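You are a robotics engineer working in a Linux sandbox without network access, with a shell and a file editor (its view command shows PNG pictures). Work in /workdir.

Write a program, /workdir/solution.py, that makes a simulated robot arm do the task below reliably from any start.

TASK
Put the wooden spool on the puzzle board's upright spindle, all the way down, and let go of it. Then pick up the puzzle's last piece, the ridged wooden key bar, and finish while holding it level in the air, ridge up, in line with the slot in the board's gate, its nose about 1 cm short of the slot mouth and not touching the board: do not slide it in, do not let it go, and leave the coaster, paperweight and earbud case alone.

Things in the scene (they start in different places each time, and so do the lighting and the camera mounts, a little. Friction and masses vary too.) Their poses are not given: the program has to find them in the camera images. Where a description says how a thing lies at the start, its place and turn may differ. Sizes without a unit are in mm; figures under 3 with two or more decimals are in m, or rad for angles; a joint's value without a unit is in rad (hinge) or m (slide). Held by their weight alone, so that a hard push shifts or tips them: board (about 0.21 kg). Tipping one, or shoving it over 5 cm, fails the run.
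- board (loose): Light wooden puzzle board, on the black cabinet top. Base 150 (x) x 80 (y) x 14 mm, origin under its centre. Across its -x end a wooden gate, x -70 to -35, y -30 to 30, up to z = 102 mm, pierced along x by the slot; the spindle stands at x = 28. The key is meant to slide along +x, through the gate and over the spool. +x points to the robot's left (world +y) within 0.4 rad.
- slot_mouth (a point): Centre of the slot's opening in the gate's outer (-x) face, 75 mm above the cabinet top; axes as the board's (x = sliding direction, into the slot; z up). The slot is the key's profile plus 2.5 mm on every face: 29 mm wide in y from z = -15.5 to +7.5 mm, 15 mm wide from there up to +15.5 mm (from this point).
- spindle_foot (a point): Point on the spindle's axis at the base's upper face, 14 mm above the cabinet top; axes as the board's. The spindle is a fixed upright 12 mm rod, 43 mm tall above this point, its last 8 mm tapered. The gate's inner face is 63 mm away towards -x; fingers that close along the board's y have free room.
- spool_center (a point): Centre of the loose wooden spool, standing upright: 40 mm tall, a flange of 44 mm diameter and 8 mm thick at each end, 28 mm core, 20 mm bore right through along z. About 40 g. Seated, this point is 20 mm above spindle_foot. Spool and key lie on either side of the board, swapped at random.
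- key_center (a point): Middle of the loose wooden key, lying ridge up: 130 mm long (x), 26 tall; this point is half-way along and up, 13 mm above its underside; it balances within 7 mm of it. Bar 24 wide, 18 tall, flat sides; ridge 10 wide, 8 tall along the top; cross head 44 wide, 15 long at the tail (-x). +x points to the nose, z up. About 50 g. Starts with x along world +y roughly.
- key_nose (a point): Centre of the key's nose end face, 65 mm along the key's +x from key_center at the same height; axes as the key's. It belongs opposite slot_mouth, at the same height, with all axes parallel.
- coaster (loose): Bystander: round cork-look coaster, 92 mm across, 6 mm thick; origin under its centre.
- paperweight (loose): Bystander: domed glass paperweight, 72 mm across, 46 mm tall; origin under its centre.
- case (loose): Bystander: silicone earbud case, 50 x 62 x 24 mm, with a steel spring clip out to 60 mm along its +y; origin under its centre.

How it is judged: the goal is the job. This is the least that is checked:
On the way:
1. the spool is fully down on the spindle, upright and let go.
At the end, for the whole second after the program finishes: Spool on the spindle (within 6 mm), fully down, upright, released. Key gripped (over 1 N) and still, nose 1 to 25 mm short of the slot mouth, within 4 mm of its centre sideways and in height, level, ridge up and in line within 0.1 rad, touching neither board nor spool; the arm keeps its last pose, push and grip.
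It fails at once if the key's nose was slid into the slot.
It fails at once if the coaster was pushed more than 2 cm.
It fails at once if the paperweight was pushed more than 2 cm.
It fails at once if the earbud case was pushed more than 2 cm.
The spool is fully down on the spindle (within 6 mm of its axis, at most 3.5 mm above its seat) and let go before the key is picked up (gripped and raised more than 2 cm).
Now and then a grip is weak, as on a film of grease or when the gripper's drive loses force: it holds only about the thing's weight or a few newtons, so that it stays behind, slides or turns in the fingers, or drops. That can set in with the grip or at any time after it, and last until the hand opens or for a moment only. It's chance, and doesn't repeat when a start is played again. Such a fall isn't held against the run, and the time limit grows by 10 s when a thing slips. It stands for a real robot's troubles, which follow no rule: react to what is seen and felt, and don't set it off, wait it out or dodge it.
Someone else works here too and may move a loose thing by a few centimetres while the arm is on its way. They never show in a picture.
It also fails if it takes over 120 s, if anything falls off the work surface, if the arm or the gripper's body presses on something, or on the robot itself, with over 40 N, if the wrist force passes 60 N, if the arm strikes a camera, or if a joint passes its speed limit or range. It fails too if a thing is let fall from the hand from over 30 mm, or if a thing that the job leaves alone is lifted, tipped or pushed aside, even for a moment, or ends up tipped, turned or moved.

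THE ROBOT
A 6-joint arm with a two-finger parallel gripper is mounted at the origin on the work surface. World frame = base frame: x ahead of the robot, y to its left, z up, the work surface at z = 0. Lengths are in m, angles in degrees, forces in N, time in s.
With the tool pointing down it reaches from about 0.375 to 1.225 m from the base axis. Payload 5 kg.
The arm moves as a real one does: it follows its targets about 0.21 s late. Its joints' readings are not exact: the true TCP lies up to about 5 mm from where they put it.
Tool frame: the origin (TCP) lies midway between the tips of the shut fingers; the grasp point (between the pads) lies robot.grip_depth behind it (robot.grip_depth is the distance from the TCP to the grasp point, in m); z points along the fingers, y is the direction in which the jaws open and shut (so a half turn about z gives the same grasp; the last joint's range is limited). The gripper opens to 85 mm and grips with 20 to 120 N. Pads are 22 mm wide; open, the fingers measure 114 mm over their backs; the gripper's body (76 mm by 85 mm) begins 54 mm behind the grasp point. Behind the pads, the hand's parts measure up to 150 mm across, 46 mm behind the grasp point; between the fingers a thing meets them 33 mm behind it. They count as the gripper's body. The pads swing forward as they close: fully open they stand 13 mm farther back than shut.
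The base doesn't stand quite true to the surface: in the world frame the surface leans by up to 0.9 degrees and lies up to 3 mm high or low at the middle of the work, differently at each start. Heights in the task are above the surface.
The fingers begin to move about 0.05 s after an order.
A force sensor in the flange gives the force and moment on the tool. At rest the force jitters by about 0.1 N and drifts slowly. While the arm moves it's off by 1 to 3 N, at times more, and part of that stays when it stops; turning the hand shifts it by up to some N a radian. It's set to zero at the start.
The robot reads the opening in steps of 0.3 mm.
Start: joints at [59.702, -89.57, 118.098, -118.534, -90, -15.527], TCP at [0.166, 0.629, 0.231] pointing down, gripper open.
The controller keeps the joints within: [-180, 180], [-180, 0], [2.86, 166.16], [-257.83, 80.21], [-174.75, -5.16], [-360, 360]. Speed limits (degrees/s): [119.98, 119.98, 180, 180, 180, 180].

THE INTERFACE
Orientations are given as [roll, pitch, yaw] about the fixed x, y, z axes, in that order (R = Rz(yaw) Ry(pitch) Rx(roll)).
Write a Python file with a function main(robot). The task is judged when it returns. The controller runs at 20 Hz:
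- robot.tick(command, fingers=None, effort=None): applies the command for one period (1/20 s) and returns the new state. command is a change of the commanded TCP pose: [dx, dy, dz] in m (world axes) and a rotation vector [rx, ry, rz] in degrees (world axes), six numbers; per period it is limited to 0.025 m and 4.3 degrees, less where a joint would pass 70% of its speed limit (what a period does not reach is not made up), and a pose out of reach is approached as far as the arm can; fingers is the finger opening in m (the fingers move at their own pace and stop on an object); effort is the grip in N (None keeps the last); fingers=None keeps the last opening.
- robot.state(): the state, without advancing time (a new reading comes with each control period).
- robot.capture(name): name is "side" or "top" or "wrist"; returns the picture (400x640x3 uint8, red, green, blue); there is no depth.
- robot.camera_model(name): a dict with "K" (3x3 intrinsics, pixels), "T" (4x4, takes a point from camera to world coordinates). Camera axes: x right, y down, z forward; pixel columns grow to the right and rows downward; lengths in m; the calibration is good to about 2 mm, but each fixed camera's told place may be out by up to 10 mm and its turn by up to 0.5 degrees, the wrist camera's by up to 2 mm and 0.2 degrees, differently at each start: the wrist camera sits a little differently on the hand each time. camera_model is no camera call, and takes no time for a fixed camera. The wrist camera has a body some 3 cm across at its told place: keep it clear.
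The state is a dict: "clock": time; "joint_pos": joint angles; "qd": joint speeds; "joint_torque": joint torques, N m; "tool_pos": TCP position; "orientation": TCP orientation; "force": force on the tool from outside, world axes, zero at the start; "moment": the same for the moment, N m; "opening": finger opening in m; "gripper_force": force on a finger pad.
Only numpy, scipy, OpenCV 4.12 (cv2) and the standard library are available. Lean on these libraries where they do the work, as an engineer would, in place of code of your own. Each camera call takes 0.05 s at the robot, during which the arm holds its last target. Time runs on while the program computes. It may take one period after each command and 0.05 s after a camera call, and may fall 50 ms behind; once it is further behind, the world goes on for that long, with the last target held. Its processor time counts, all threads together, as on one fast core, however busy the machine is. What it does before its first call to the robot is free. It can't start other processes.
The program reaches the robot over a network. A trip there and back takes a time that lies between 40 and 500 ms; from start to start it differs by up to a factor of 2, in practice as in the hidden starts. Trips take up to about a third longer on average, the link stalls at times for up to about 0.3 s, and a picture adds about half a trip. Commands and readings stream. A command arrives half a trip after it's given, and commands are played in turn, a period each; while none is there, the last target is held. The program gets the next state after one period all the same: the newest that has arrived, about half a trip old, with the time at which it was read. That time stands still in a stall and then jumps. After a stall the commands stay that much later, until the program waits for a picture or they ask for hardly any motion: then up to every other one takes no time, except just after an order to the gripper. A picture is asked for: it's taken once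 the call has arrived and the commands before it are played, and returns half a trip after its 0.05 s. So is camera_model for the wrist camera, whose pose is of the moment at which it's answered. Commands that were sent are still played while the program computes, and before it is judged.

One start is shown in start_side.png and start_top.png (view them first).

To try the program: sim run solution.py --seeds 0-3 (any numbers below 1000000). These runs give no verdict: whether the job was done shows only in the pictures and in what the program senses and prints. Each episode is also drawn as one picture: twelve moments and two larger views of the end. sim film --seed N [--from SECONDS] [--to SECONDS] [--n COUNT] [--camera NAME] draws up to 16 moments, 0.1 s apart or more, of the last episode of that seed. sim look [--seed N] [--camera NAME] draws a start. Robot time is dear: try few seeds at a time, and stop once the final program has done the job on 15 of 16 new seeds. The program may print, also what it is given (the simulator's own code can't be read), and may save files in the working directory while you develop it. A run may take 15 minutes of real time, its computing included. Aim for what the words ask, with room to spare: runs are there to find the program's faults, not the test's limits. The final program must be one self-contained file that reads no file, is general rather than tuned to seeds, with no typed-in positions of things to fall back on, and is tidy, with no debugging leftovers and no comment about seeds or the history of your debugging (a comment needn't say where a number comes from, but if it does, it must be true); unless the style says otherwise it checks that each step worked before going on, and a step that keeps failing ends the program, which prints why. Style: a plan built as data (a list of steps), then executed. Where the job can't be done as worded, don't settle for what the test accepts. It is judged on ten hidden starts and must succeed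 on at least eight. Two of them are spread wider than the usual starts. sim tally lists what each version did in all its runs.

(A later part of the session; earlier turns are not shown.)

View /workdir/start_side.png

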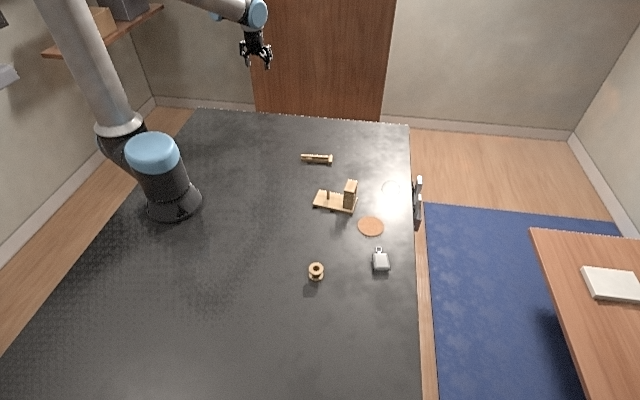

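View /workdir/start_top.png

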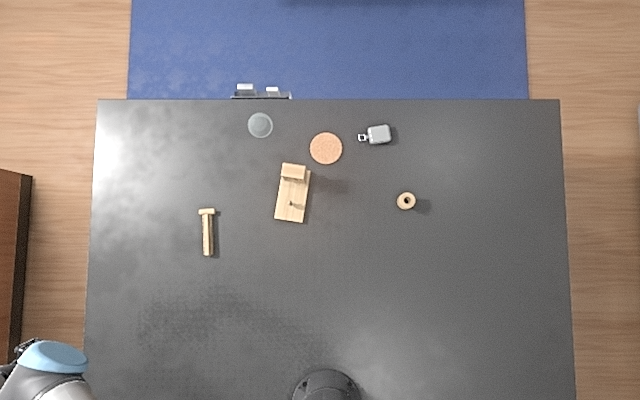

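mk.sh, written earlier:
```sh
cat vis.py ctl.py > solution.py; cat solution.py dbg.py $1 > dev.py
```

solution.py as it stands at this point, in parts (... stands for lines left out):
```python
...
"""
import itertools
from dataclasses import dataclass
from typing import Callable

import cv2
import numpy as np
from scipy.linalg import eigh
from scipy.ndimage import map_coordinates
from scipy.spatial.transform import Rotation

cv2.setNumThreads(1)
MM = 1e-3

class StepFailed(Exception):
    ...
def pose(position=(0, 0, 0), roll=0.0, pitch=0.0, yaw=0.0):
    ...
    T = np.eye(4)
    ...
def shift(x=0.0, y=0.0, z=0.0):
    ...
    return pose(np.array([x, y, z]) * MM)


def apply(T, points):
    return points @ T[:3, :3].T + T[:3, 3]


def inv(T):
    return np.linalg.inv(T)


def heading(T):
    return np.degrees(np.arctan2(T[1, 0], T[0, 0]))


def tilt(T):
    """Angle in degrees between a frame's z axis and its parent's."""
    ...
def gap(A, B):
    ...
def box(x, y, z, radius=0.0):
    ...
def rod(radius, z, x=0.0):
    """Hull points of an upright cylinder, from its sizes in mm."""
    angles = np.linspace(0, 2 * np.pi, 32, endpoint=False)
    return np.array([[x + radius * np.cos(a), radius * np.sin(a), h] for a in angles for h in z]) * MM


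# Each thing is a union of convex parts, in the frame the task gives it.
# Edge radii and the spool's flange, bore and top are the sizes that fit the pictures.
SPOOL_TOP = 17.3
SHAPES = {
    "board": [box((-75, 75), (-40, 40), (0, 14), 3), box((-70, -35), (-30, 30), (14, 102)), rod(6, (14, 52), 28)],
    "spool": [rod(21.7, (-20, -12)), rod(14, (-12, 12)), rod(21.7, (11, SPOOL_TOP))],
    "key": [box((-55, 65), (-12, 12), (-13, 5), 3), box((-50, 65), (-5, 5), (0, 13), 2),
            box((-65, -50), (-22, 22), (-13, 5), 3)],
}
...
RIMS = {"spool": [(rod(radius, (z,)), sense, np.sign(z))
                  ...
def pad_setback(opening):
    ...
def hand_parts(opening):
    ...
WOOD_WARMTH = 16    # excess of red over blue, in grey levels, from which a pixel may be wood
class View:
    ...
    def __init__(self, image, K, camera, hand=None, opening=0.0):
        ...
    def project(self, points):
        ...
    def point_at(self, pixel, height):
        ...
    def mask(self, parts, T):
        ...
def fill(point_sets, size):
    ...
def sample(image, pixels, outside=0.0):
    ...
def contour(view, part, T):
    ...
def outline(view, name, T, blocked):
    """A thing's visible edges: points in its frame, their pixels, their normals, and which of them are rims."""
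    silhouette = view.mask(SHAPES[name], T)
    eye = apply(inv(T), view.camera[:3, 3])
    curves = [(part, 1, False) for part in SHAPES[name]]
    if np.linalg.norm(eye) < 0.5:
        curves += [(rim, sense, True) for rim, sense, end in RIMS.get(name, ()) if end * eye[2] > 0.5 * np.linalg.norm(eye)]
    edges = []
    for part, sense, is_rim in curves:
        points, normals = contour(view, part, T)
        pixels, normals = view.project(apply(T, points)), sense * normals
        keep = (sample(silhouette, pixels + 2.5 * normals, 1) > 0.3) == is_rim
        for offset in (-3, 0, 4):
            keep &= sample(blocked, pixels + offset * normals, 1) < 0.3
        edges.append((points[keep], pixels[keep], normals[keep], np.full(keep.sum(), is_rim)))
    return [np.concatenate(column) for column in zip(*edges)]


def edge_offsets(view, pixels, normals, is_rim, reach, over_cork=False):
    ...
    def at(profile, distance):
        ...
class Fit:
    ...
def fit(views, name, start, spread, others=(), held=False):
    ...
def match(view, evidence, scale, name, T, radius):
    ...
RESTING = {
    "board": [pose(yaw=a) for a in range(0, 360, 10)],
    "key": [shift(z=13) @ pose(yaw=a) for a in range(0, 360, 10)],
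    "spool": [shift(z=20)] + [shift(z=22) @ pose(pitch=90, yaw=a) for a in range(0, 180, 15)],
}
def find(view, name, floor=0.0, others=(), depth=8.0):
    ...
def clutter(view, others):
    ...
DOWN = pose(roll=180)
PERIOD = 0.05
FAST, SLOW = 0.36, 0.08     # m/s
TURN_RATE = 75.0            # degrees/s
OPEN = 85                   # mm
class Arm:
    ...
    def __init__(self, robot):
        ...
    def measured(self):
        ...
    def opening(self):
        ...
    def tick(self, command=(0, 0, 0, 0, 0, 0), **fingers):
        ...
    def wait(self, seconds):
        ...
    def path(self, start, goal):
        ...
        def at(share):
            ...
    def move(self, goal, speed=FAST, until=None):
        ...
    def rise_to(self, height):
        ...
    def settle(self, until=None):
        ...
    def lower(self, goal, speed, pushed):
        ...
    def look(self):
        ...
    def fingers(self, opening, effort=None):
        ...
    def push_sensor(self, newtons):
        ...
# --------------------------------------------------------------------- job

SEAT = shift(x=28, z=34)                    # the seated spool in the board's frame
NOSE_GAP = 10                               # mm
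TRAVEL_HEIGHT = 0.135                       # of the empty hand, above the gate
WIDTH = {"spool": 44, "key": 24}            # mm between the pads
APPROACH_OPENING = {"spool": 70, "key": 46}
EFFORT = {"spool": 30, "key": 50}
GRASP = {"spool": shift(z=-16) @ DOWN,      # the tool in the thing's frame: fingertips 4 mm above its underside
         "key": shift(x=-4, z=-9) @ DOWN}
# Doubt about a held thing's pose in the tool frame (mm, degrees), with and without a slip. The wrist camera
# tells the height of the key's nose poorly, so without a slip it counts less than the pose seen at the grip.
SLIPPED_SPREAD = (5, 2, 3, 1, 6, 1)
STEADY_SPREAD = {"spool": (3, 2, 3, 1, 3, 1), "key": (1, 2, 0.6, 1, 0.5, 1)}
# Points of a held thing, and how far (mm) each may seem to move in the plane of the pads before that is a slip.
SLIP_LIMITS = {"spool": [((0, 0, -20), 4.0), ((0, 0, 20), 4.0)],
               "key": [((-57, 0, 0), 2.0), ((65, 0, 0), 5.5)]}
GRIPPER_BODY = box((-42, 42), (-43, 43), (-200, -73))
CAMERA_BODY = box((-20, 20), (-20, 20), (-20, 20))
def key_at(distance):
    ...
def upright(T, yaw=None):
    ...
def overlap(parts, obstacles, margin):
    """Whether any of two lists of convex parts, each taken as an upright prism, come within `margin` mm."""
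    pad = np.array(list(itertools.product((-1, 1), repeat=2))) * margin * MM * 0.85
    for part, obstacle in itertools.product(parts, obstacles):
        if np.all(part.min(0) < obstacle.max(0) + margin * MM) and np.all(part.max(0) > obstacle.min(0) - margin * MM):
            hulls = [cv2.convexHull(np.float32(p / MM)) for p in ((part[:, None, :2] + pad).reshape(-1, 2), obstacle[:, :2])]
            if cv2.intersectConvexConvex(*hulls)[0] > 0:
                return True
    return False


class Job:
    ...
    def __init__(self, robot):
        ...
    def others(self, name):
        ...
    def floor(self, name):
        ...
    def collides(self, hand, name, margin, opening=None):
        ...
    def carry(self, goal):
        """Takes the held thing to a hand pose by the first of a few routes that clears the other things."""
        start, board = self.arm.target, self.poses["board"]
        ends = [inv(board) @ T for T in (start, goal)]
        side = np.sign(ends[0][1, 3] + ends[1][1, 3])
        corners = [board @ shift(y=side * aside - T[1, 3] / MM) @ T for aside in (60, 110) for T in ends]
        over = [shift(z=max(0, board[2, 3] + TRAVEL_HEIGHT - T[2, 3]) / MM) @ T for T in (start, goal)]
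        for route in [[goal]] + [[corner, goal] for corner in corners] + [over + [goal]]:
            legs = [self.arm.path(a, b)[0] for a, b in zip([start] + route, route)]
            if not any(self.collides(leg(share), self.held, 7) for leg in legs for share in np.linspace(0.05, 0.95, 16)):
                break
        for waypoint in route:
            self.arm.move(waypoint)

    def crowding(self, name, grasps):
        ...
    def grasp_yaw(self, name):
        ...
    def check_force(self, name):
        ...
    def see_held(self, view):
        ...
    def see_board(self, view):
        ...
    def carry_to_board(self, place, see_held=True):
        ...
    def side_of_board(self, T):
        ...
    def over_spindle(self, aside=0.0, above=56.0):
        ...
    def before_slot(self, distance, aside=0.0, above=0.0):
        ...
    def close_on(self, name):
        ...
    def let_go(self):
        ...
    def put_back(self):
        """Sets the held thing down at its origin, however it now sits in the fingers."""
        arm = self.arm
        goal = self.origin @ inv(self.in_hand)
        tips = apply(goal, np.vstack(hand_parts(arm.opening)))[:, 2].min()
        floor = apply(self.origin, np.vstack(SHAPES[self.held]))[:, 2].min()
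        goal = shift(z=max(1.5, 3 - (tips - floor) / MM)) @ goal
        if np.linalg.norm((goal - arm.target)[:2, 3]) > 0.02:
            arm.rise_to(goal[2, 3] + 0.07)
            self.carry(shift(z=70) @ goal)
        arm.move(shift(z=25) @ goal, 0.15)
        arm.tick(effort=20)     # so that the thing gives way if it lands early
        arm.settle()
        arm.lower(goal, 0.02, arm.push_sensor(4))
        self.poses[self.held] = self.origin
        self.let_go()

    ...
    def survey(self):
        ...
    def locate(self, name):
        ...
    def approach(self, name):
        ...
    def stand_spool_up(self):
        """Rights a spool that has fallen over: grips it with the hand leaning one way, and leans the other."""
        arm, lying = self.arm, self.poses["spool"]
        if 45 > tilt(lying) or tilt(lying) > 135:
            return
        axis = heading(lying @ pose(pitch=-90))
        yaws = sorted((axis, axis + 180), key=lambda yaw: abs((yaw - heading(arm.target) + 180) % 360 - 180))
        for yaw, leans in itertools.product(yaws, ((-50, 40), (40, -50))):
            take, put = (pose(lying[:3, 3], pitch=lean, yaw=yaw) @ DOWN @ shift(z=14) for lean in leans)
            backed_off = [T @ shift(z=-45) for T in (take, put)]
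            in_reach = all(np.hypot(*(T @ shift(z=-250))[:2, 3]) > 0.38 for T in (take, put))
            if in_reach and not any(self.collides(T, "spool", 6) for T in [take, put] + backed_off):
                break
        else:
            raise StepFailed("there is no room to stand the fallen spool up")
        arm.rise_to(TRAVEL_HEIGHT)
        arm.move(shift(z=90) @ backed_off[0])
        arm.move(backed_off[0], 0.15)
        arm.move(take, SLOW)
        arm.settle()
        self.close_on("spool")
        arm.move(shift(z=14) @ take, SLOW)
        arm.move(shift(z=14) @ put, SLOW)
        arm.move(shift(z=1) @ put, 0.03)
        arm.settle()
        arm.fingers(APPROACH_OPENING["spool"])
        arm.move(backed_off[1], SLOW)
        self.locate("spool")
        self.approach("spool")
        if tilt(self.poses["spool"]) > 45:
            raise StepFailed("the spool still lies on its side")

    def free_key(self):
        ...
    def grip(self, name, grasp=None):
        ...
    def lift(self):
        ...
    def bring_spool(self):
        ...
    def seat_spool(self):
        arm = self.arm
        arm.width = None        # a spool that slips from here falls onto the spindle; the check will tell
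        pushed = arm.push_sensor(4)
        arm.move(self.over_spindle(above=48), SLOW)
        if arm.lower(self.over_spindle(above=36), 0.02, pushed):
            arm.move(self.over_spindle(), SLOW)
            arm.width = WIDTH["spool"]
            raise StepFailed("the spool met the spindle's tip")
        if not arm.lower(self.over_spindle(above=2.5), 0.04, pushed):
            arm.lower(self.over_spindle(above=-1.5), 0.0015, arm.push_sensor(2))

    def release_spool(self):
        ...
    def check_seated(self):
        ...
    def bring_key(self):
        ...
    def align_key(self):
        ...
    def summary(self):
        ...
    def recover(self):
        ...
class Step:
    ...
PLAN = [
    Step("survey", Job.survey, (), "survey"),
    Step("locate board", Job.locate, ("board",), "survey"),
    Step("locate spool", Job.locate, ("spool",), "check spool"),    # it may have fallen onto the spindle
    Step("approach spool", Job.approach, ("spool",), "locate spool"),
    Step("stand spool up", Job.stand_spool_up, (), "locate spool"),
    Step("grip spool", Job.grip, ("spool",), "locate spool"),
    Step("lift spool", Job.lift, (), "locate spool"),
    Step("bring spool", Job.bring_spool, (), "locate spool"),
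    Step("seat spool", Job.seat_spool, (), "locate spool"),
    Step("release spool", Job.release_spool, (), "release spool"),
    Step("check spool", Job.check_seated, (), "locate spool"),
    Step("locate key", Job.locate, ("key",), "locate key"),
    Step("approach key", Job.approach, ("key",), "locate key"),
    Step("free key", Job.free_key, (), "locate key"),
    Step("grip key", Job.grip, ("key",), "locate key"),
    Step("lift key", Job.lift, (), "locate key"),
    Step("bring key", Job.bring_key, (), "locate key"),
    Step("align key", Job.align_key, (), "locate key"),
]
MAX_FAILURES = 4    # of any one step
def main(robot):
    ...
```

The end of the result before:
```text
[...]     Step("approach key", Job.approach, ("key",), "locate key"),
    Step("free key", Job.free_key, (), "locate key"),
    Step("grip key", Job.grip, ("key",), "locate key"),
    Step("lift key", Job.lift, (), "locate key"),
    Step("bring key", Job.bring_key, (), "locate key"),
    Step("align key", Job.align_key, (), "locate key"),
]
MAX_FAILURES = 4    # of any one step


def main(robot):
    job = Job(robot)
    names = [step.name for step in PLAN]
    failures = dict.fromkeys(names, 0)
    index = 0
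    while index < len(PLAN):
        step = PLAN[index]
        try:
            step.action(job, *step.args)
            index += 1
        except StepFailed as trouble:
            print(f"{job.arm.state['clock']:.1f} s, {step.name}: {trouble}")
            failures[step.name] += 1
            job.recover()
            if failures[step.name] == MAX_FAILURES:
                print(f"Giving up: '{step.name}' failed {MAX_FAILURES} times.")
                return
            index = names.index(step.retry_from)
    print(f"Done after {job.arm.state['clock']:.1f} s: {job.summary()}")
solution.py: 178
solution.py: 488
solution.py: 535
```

```bash
cd /workdir; python3 - <<'E'
def rep(a,b):
    global s
    assert a in s,a
    s=s.replace(a,b)
s=open('vis.py').read()
rep("""    if np.linalg.norm(eye) < 0.5:
        curves += [(rim, sense, True) for rim, sense, end in RIMS.get(name, ()) if end * eye[2] > 0.5 * np.linalg.norm(eye)]
""","""    distance = np.linalg.norm(eye)
    if distance < 0.5:      # rims count only from near by, on an end that faces the camera
        curves += [(rim, sense, True) for rim, sense, end in RIMS.get(name, ()) if end * eye[2] > 0.5 * distance]
""")
rep("# Edge radii and the spool's flange, bore and top are the sizes that fit the pictures.","# Edge radii, and the standing spool's flange, bore and top, are the sizes that fit the pictures.")
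rep("def inv(T):\n    return np.linalg.inv(T)\n\n\n","")
rep("from scipy.linalg import eigh","from numpy.linalg import inv\nfrom scipy.linalg import eigh")
open('vis.py','w').write(s)
s=open('ctl.py').read()
rep("""            hulls = [cv2.convexHull(np.float32(p / MM)) for p in ((part[:, None, :2] + pad).reshape(-1, 2), obstacle[:, :2])]
""","""            padded = (part[:, None, :2] + pad).reshape(-1, 2)
            hulls = [cv2.convexHull(np.float32(points / MM)) for points in (padded, obstacle[:, :2])]
""")
rep("""            if not any(self.collides(leg(share), self.held, 7) for leg in legs for share in np.linspace(0.05, 0.95, 16)):
""","""            on_the_way = (leg(share) for leg in legs for share in np.linspace(0.05, 0.95, 16))
            if not any(self.collides(hand, self.held, 7) for hand in on_the_way):
""")
rep("""the check will tell
""","""the check will tell
        arm.tick(effort=LIGHT_EFFORT)
""")
rep("arm.tick(effort=20)     # so that the thing gives way if it lands early","arm.tick(effort=LIGHT_EFFORT)")
rep('''"key": 50}
''','''"key": 50}
LIGHT_EFFORT = 20                           # for setting down, so that a thing gives way if it lands early
''')
rep("if 45 > tilt(lying) or tilt(lying) > 135:","if tilt(lying) < 45:")
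open('ctl.py','w').write(s)
E
sh mk.sh; sed -n 285,545p solution.py; sim run solution.py --seeds 1000-1007
```

```text
RESTING = {
    "board": [pose(yaw=a) for a in range(0, 360, 10)],
    "key": [shift(z=13) @ pose(yaw=a) for a in range(0, 360, 10)],
    "spool": [shift(z=20)] + [shift(z=22) @ pose(pitch=90, yaw=a) for a in range(0, 180, 15)],
}


def find(view, name, floor=0.0, others=(), depth=8.0):
    """A resting thing's pose from anywhere in a picture, or None. `depth` is the doubt about `floor`, in mm."""
    scale = min(1.0, (view.camera[2, 3] - floor) / view.K[0, 0] / (2.2 * MM))
    unknown = view.hidden.copy()
    for other, where in others:
        unknown |= cv2.dilate(view.mask(SHAPES[other], where), np.ones((3, 3), np.uint8))
    evidence = np.where(unknown, 0, np.where(view.wood, 1, -1)).astype(np.float32)
    evidence = cv2.warpAffine(cv2.blur(evidence, (2, 2), anchor=(0, 0)) if scale < 0.6 else evidence,
                              np.float32([[scale, 0, 0], [0, scale, 0]]), evidence.shape[::-1])
    _, _, stats, centres = cv2.connectedComponentsWithStats((view.wood & (unknown == 0)).astype(np.uint8))
    found = []
    for (_, _, width, height, area), centre in zip(stats[1:], centres[1:]):
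        spot = view.point_at(centre, floor + 0.02)
        if not 60 < area * scale ** 2 < 12000 or not 0.3 < np.hypot(*spot[:2]) < 1.1:
            continue
        for rest in RESTING[name]:
            guess = pose([*spot[:2], floor]) @ rest
            found.append(match(view, evidence, scale, name, guess, min(max(width, height) / 2, 40 / scale)))
    best, best_merit = None, 0.0
    for _, guess in sorted(found, key=lambda hit: -hit[0])[:10]:
        guess = match(view, evidence, scale, name, guess, 8 / scale)[1]
        result = fit([view], name, guess, (20, 20, depth, 0.6, 0.6, 10), others)
        score = match(view, evidence, scale, name, result.pose, 0)[0]
        merit = score + 0.5 * result.quality
        if score > 0.7 and result.quality > 0.6 and merit > best_merit:
            best, best_merit = result.pose, merit
    return best


def clutter(view, others):
    """Mask of the sharp edges that belong to no known thing: bystanders, but not glare or shadows."""
    edges = cv2.Canny(cv2.GaussianBlur(view.grey, (0, 0), 1).astype(np.uint8), 50, 100, L2gradient=True)
    known = view.hidden.copy()
    for name, T in others:
        known |= view.mask(SHAPES[name], T)
    bright = cv2.dilate(view.grey, np.ones((5, 5))) > np.median(view.grey[known == 0]) + 25
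    return (edges > 0) & bright & (cv2.dilate(known, np.ones((9, 9))) == 0)


# --------------------------------------------------------------------- arm

DOWN = pose(roll=180)
PERIOD = 0.05
FAST, SLOW = 0.36, 0.08     # m/s
TURN_RATE = 75.0            # degrees/s
OPEN = 85                   # mm


class Arm:
    """Smooth moves of the commanded pose, the fingers, and pictures from the wrist."""

    def __init__(self, robot):
        self.robot = robot
        self.state = robot.state()
        self.target = self.measured()
        model = robot.camera_model("wrist")
        self.K, self.mount = model["K"], inv(self.target) @ model["T"]
        self.width = None       # opening in mm at which a thing is held
        self.least_grip = 0.0   # the lowest pad force since then

    def measured(self):
        return pose(self.state["tool_pos"], *self.state["orientation"])

    @property
    def opening(self):
        return self.state["opening"] / MM

    def tick(self, command=(0, 0, 0, 0, 0, 0), **fingers):
        self.state = self.robot.tick(np.array(command, float), **fingers)
        self.least_grip = min(self.least_grip, self.state["gripper_force"])
        if self.width and self.opening < self.width - 8:
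            self.width = None
            raise StepFailed("the thing slipped out of the fingers")

    def wait(self, seconds):
        for _ in range(round(seconds / PERIOD)):
            self.tick()

    def path(self, start, goal):
        """A straight move as a function of its progress, with its length in m and its turn in degrees."""
        turn = (heading(goal) - heading(start) + 180) % 360 - 180
        if abs(self.state["joint_pos"][5] - turn) > 300 and abs(turn) > 45:
            turn -= np.copysign(360, turn)
        lean = Rotation.from_matrix((inv(pose(yaw=turn) @ start) @ goal)[:3, :3]).as_rotvec()
        travel = goal[:3, 3] - start[:3, 3]

        def at(share):
            T = pose(start[:3, 3] + share * travel, yaw=share * turn)
            T[:3, :3] = T[:3, :3] @ start[:3, :3] @ Rotation.from_rotvec(share * lean).as_matrix()
            return T
        return at, np.linalg.norm(travel), np.hypot(turn, np.degrees(np.linalg.norm(lean)))

    def move(self, goal, speed=FAST, until=None):
        """Commands a straight move. Returns True if `until()` cut it short."""
        at, length, angle = self.path(self.target, goal)
        cruise = int(np.ceil(max(length / speed, angle / TURN_RATE, PERIOD) / PERIOD))
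        profile = np.convolve(np.ones(cruise), np.hanning(4 + min(cruise, 5))[1:-1])
        for share in np.cumsum(profile) / profile.sum():
            T = at(share)
            turn = Rotation.from_matrix(T[:3, :3] @ self.target[:3, :3].T).as_rotvec(degrees=True)
            command, self.target = np.r_[T[:3, 3] - self.target[:3, 3], turn], T
            self.tick(command)
            if until and until():
                return True
        return False

    def rise_to(self, height):
        if self.target[2, 3] < height:
            self.move(shift(z=(height - self.target[2, 3]) / MM) @ self.target, 0.2)

    def settle(self, until=None):
        """Waits until the readings show the arm at its target. Returns True if `until()` cut that short."""
        for _ in range(40):
            self.tick()
            if until and until():
                return True
            if gap(self.measured(), self.target)[0] < 0.4:
                break
        return False

    def lower(self, goal, speed, pushed):
        """Moves until at the goal or `pushed()`; in that case backs off to where the push began and returns True."""
        if self.move(goal, speed, pushed) or self.settle(pushed):
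            self.move(self.measured())
            return True
        return False

    def look(self):
        """A wrist picture, taken at rest."""
        self.wait(0.5)
        for _ in range(8):
            image = self.robot.capture("wrist")
            self.tick()
            hand = self.measured()
            if np.abs(self.state["qd"]).max() < 0.6:
                if np.any(np.greater(gap(hand, self.target), (2, 0.5))):    # the controller cut a command short
                    self.target = hand
                return View(image, self.K, hand @ self.mount, hand, self.opening)
        raise StepFailed("the arm does not come to rest")

    def fingers(self, opening, effort=None):
        """Orders an opening in mm and waits until the fingers have moved and stopped."""
        self.width = None
        self.tick(fingers=opening * MM, effort=effort)
        readings = [(self.state["clock"], self.opening)]
        for _ in range(60):
            self.tick()
            readings.append((self.state["clock"], self.opening))
            earlier = [o for clock, o in readings if clock < self.state["clock"] - 0.15]
            stopped = earlier and abs(earlier[-1] - self.opening) < 0.4 and abs(readings[0][1] - self.opening) > 2
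            if stopped or abs(self.opening - opening) < 1.5:
                break

    def push_sensor(self, newtons):
        """A test for an upward force on the tool that is `newtons` more than the present one."""
        start = self.state["force"][2]
        return lambda: self.state["force"][2] - start > newtons


# --------------------------------------------------------------------- job

SEAT = shift(x=28, z=34)                    # the seated spool in the board's frame
NOSE_GAP = 10                               # mm
TRAVEL_HEIGHT = 0.135                       # of the empty hand, above the gate
WIDTH = {"spool": 44, "key": 24}            # mm between the pads
APPROACH_OPENING = {"spool": 70, "key": 46}
EFFORT = {"spool": 30, "key": 50}
LIGHT_EFFORT = 20                           # for setting down, so that a thing gives way if it lands early
GRASP = {"spool": shift(z=-16) @ DOWN,      # the tool in the thing's frame: fingertips 4 mm above its underside
         "key": shift(x=-4, z=-9) @ DOWN}
# Doubt about a held thing's pose in the tool frame (mm, degrees), with and without a slip. The wrist camera
# tells the height of the key's nose poorly, so without a slip it counts less than the pose seen at the grip.
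SLIPPED_SPREAD = (5, 2, 3, 1, 6, 1)
STEADY_SPREAD = {"spool": (3, 2, 3, 1, 3, 1), "key": (1, 2, 0.6, 1, 0.5, 1)}
# Points of a held thing, and how far (mm) each may seem to move in the plane of the pads before that is a slip.
SLIP_LIMITS = {"spool": [((0, 0, -20), 4.0), ((0, 0, 20), 4.0)],
               "key": [((-57, 0, 0), 2.0), ((65, 0, 0), 5.5)]}
GRIPPER_BODY = box((-42, 42), (-43, 43), (-200, -73))
CAMERA_BODY = box((-20, 20), (-20, 20), (-20, 20))


def key_at(distance):
    """The key in the board's frame, in line with the slot and its nose `distance` mm short of the mouth."""
    return shift(x=-70 - distance - 65, z=75)


def upright(T, yaw=None):
    return pose(T[:3, 3], yaw=heading(T) if yaw is None else yaw)


def overlap(parts, obstacles, margin):
    """Whether any of two lists of convex parts, each taken as an upright prism, come within `margin` mm."""
    pad = np.array(list(itertools.product((-1, 1), repeat=2))) * margin * MM * 0.85
    for part, obstacle in itertools.product(parts, obstacles):
        if np.all(part.min(0) < obstacle.max(0) + margin * MM) and np.all(part.max(0) > obstacle.min(0) - margin * MM):
            padded = (part[:, None, :2] + pad).reshape(-1, 2)
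            hulls = [cv2.convexHull(np.float32(points / MM)) for points in (padded, obstacle[:, :2])]
            if cv2.intersectConvexConvex(*hulls)[0] > 0:
                return True
    return False


class Job:
    """What is known about the scene, and the steps that the plan is made of."""

    def __init__(self, robot):
        self.robot, self.arm = robot, Arm(robot)
        self.poses = {}         # last known world pose of each thing
        self.overview = None    # the wrist picture in which a thing was last located
        self.held = None        # name of the thing in the hand
        self.in_hand = None     # its pose in the tool frame
        self.gripped = None     # the same when the fingers closed
        self.origin = None      # where it was picked up
        self.key_home = None    # where the key was picked up first

    # -- helpers

    def others(self, name):
        return [(other, T) for other, T in self.poses.items() if other != name]

    def floor(self, name):
        """Height of the surface on which a thing was last seen at rest."""
        return apply(self.poses[name], np.vstack(SHAPES[name]))[:, 2].min()

    def collides(self, hand, name, margin, opening=None):
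        """Whether the hand at a pose, with what it holds, is too near any known thing but `name`."""
        opening = opening or self.arm.opening
        knuckles = box((-19, 19), (-opening / 2 - 33, opening / 2 + 33), (-100, -63))
        parts = hand_parts(opening) + [knuckles, GRIPPER_BODY, apply(self.arm.mount, CAMERA_BODY)]
        if self.held:
            parts += [apply(self.in_hand, part) for part in SHAPES[self.held]]
        obstacles = [apply(T, part) for other, T in self.others(name) for part in SHAPES[other]]
        return overlap([apply(hand, part) for part in parts], obstacles, margin)

    def carry(self, goal):
        """Takes the held thing to a hand pose by the first of a few routes that clears the other things."""
        start, board = self.arm.target, self.poses["board"]
        ends = [inv(board) @ T for T in (start, goal)]
        side = np.sign(ends[0][1, 3] + ends[1][1, 3])
        corners = [board @ shift(y=side * aside - T[1, 3] / MM) @ T for aside in (60, 110) for T in ends]
        over = [shift(z=max(0, board[2, 3] + TRAVEL_HEIGHT - T[2, 3]) / MM) @ T for T in (start, goal)]
        for route in [[goal]] + [[corner, goal] for corner in corners] + [over + [goal]]:
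            legs = [self.arm.path(a, b)[0] for a, b in zip([start] + route, route)]
            on_the_way = (leg(share) for leg in legs for share in np.linspace(0.05, 0.95, 16))
            if not any(self.collides(hand, self.held, 7) for hand in on_the_way):
                break
        for waypoint in route:
            self.arm.move(waypoint)

    def crowding(self, name, grasps):
        """For each grasp, the number of pixels of unknown things' edges where the fingertips would come down."""
        half, edges = APPROACH_OPENING[name] / 2, clutter(self.overview, self.poses.items())
        tips = [box((-17, 17), (side * (half - 3), side * (half + 21)), (-20, 0)) for side in (-1, 1)]
        return [edges[self.overview.mask(tips, grasp) > 0].sum() for grasp in grasps]
seed 1000: ran (49.75 s, 0.77 s of it while the program computed)
  peaks (forces smoothed over 0.04 s; joint_speed as a share of its limit): {'wrist_N': 16.64, 'joint_speed': 0.44}; upsets: ['spool was moved 30 mm at 6.7 s']
  printed:
    Done after 48.0 s: as seen, the spool is 0.9 mm off the spindle's axis and -0.7 mm from its seat; the key's nose is 10.1 mm short of the slot, +0.8 mm aside, -0.6 mm up, 0.3 degrees out of line, gripped with 49 N.
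seed 1001: ran (67.31 s, 0.85 s of it while the program computed)
  peaks (forces smoothed over 0.04 s; joint_speed as a share of its limit): {'wrist_N': 20.25, 'joint_speed': 0.57}; upsets: ['spool was moved 31 mm at 7.0 s']
  printed:
    42.8 s, bring key: the key has slipped in the fingers by 2 mm
    Done after 65.5 s: as seen, the spool is 4.3 mm off the spindle's axis and -0.3 mm from its seat; the key's nose is 10.0 mm short of the slot, +0.5 mm aside, +0.1 mm up, 0.1 degrees out of line, gripped with 49 N.
seed 1002: ran (44.96 s, 0.81 s of it while the program computed)
  peaks (forces smoothed over 0.04 s; joint_speed as a share of its limit): {'wrist_N': 13.1, 'joint_speed': 0.47}
  printed:
    Done after 43.3 s: as seen, the spool is 1.7 mm off the spindle's axis and -1.3 mm from its seat; the key's nose is 10.1 mm short of the slot, -0.3 mm aside, +0.2 mm up, 0.2 degrees out of line, gripped with 50 N.
seed 1003: ran (61.27 s, 1.09 s of it while the program computed)
  peaks (forces smoothed over 0.04 s; joint_speed as a share of its limit): {'wrist_N': 12.38, 'joint_speed': 0.5}; upsets: ['spool was moved 34 mm at 5.8 s']
  printed:
    39.0 s, bring key: the key has slipped in the fingers by 3 mm
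    Done after 59.7 s: as seen, the spool is 2.6 mm off the spindle's axis and +0.7 mm from its seat; the key's nose is 9.9 mm short of the slot, +0.2 mm aside, +0.2 mm up, 0.2 degrees out of line, gripped with 49 N.
seed 1004: ran (50.53 s, 1.05 s of it while the program computed)
  peaks (forces smoothed over 0.04 s; joint_speed as a share of its limit): {'wrist_N': 9.95, 'joint_speed': 0.48}; upsets: ['spool was moved 32 mm at 2.6 s']
  printed:
    33.3 s, grip key: the grip on the key fell to 13 N
    Done after 49.0 s: as seen, the spool is 1.9 mm off the spindle's axis and -0.1 mm from its seat; the key's nose is 10.1 mm short of the slot, -0.3 mm aside, -0.3 mm up, 0.2 degrees out of line, gripped with 49 N.
seed 1005: ran (60.76 s, 0.97 s of it while the program computed)
  peaks (forces smoothed over 0.04 s; joint_speed as a share of its limit): {'wrist_N': 16.62, 'joint_speed': 0.56}
  printed:
    38.6 s, bring key: the key has slipped in the fingers by 3 mm
    Done after 59.1 s: as seen, the spool is 1.6 mm off the spindle's axis and -0.1 mm from its seat; the key's nose is 9.8 mm short of the slot, -0.3 mm aside, +0.1 mm up, 0.2 degrees out of line, gripped with 49 N.
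seed 1006: ran (44.41 s, 0.79 s of it while the program computed)
  peaks (forces smoothed over 0.04 s; joint_speed as a share of its limit): {'wrist_N': 10.96, 'joint_speed': 0.46}; upsets: ['spool was moved 27 mm at 6.3 s']
  printed:
    Done after 42.8 s: as seen, the spool is 0.6 mm off the spindle's axis and -0.6 mm from its seat; the key's nose is 9.9 mm short of the slot, +0.5 mm aside, -0.0 mm up, 0.1 degrees out of line, gripped with 49 N.
seed 1007: ran (55.27 s, 0.96 s of it while the program computed)
  peaks (forces smoothed over 0.04 s; joint_speed as a share of its limit): {'wrist_N': 6.23, 'joint_speed': 0.48}; upsets: ['spool was moved 19 mm at 2.4 s']
  printed:
    36.8 s, grip key: the grip on the key fell to 2 N
    Done after 53.6 s: as seen, the spool is 1.4 mm off the spindle's axis and -0.5 mm from its seat; the key's nose is 9.9 mm short of the slot, -0.1 mm aside, +0.1 mm up, 0.1 degrees out of line, gripped with 50 N.
seed 1000 drawn, picture: /workdir/pics/film_37_1000.png
seed 1001 drawn, picture: /workdir/pics/film_37_1001.png
seed 1002 drawn, picture: /workdir/pics/film_37_1002.png
seed 1003 drawn, picture: /workdir/pics/film_37_1003.png
seed 1004 drawn, picture: /workdir/pics/film_37_1004.png
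seed 1005 drawn, picture: /workdir/pics/film_37_1005.png
seed 1006 drawn, picture: /workdir/pics/film_37_1006.png
seed 1007 drawn, picture: /workdir/pics/film_37_1007.png
8 run
```

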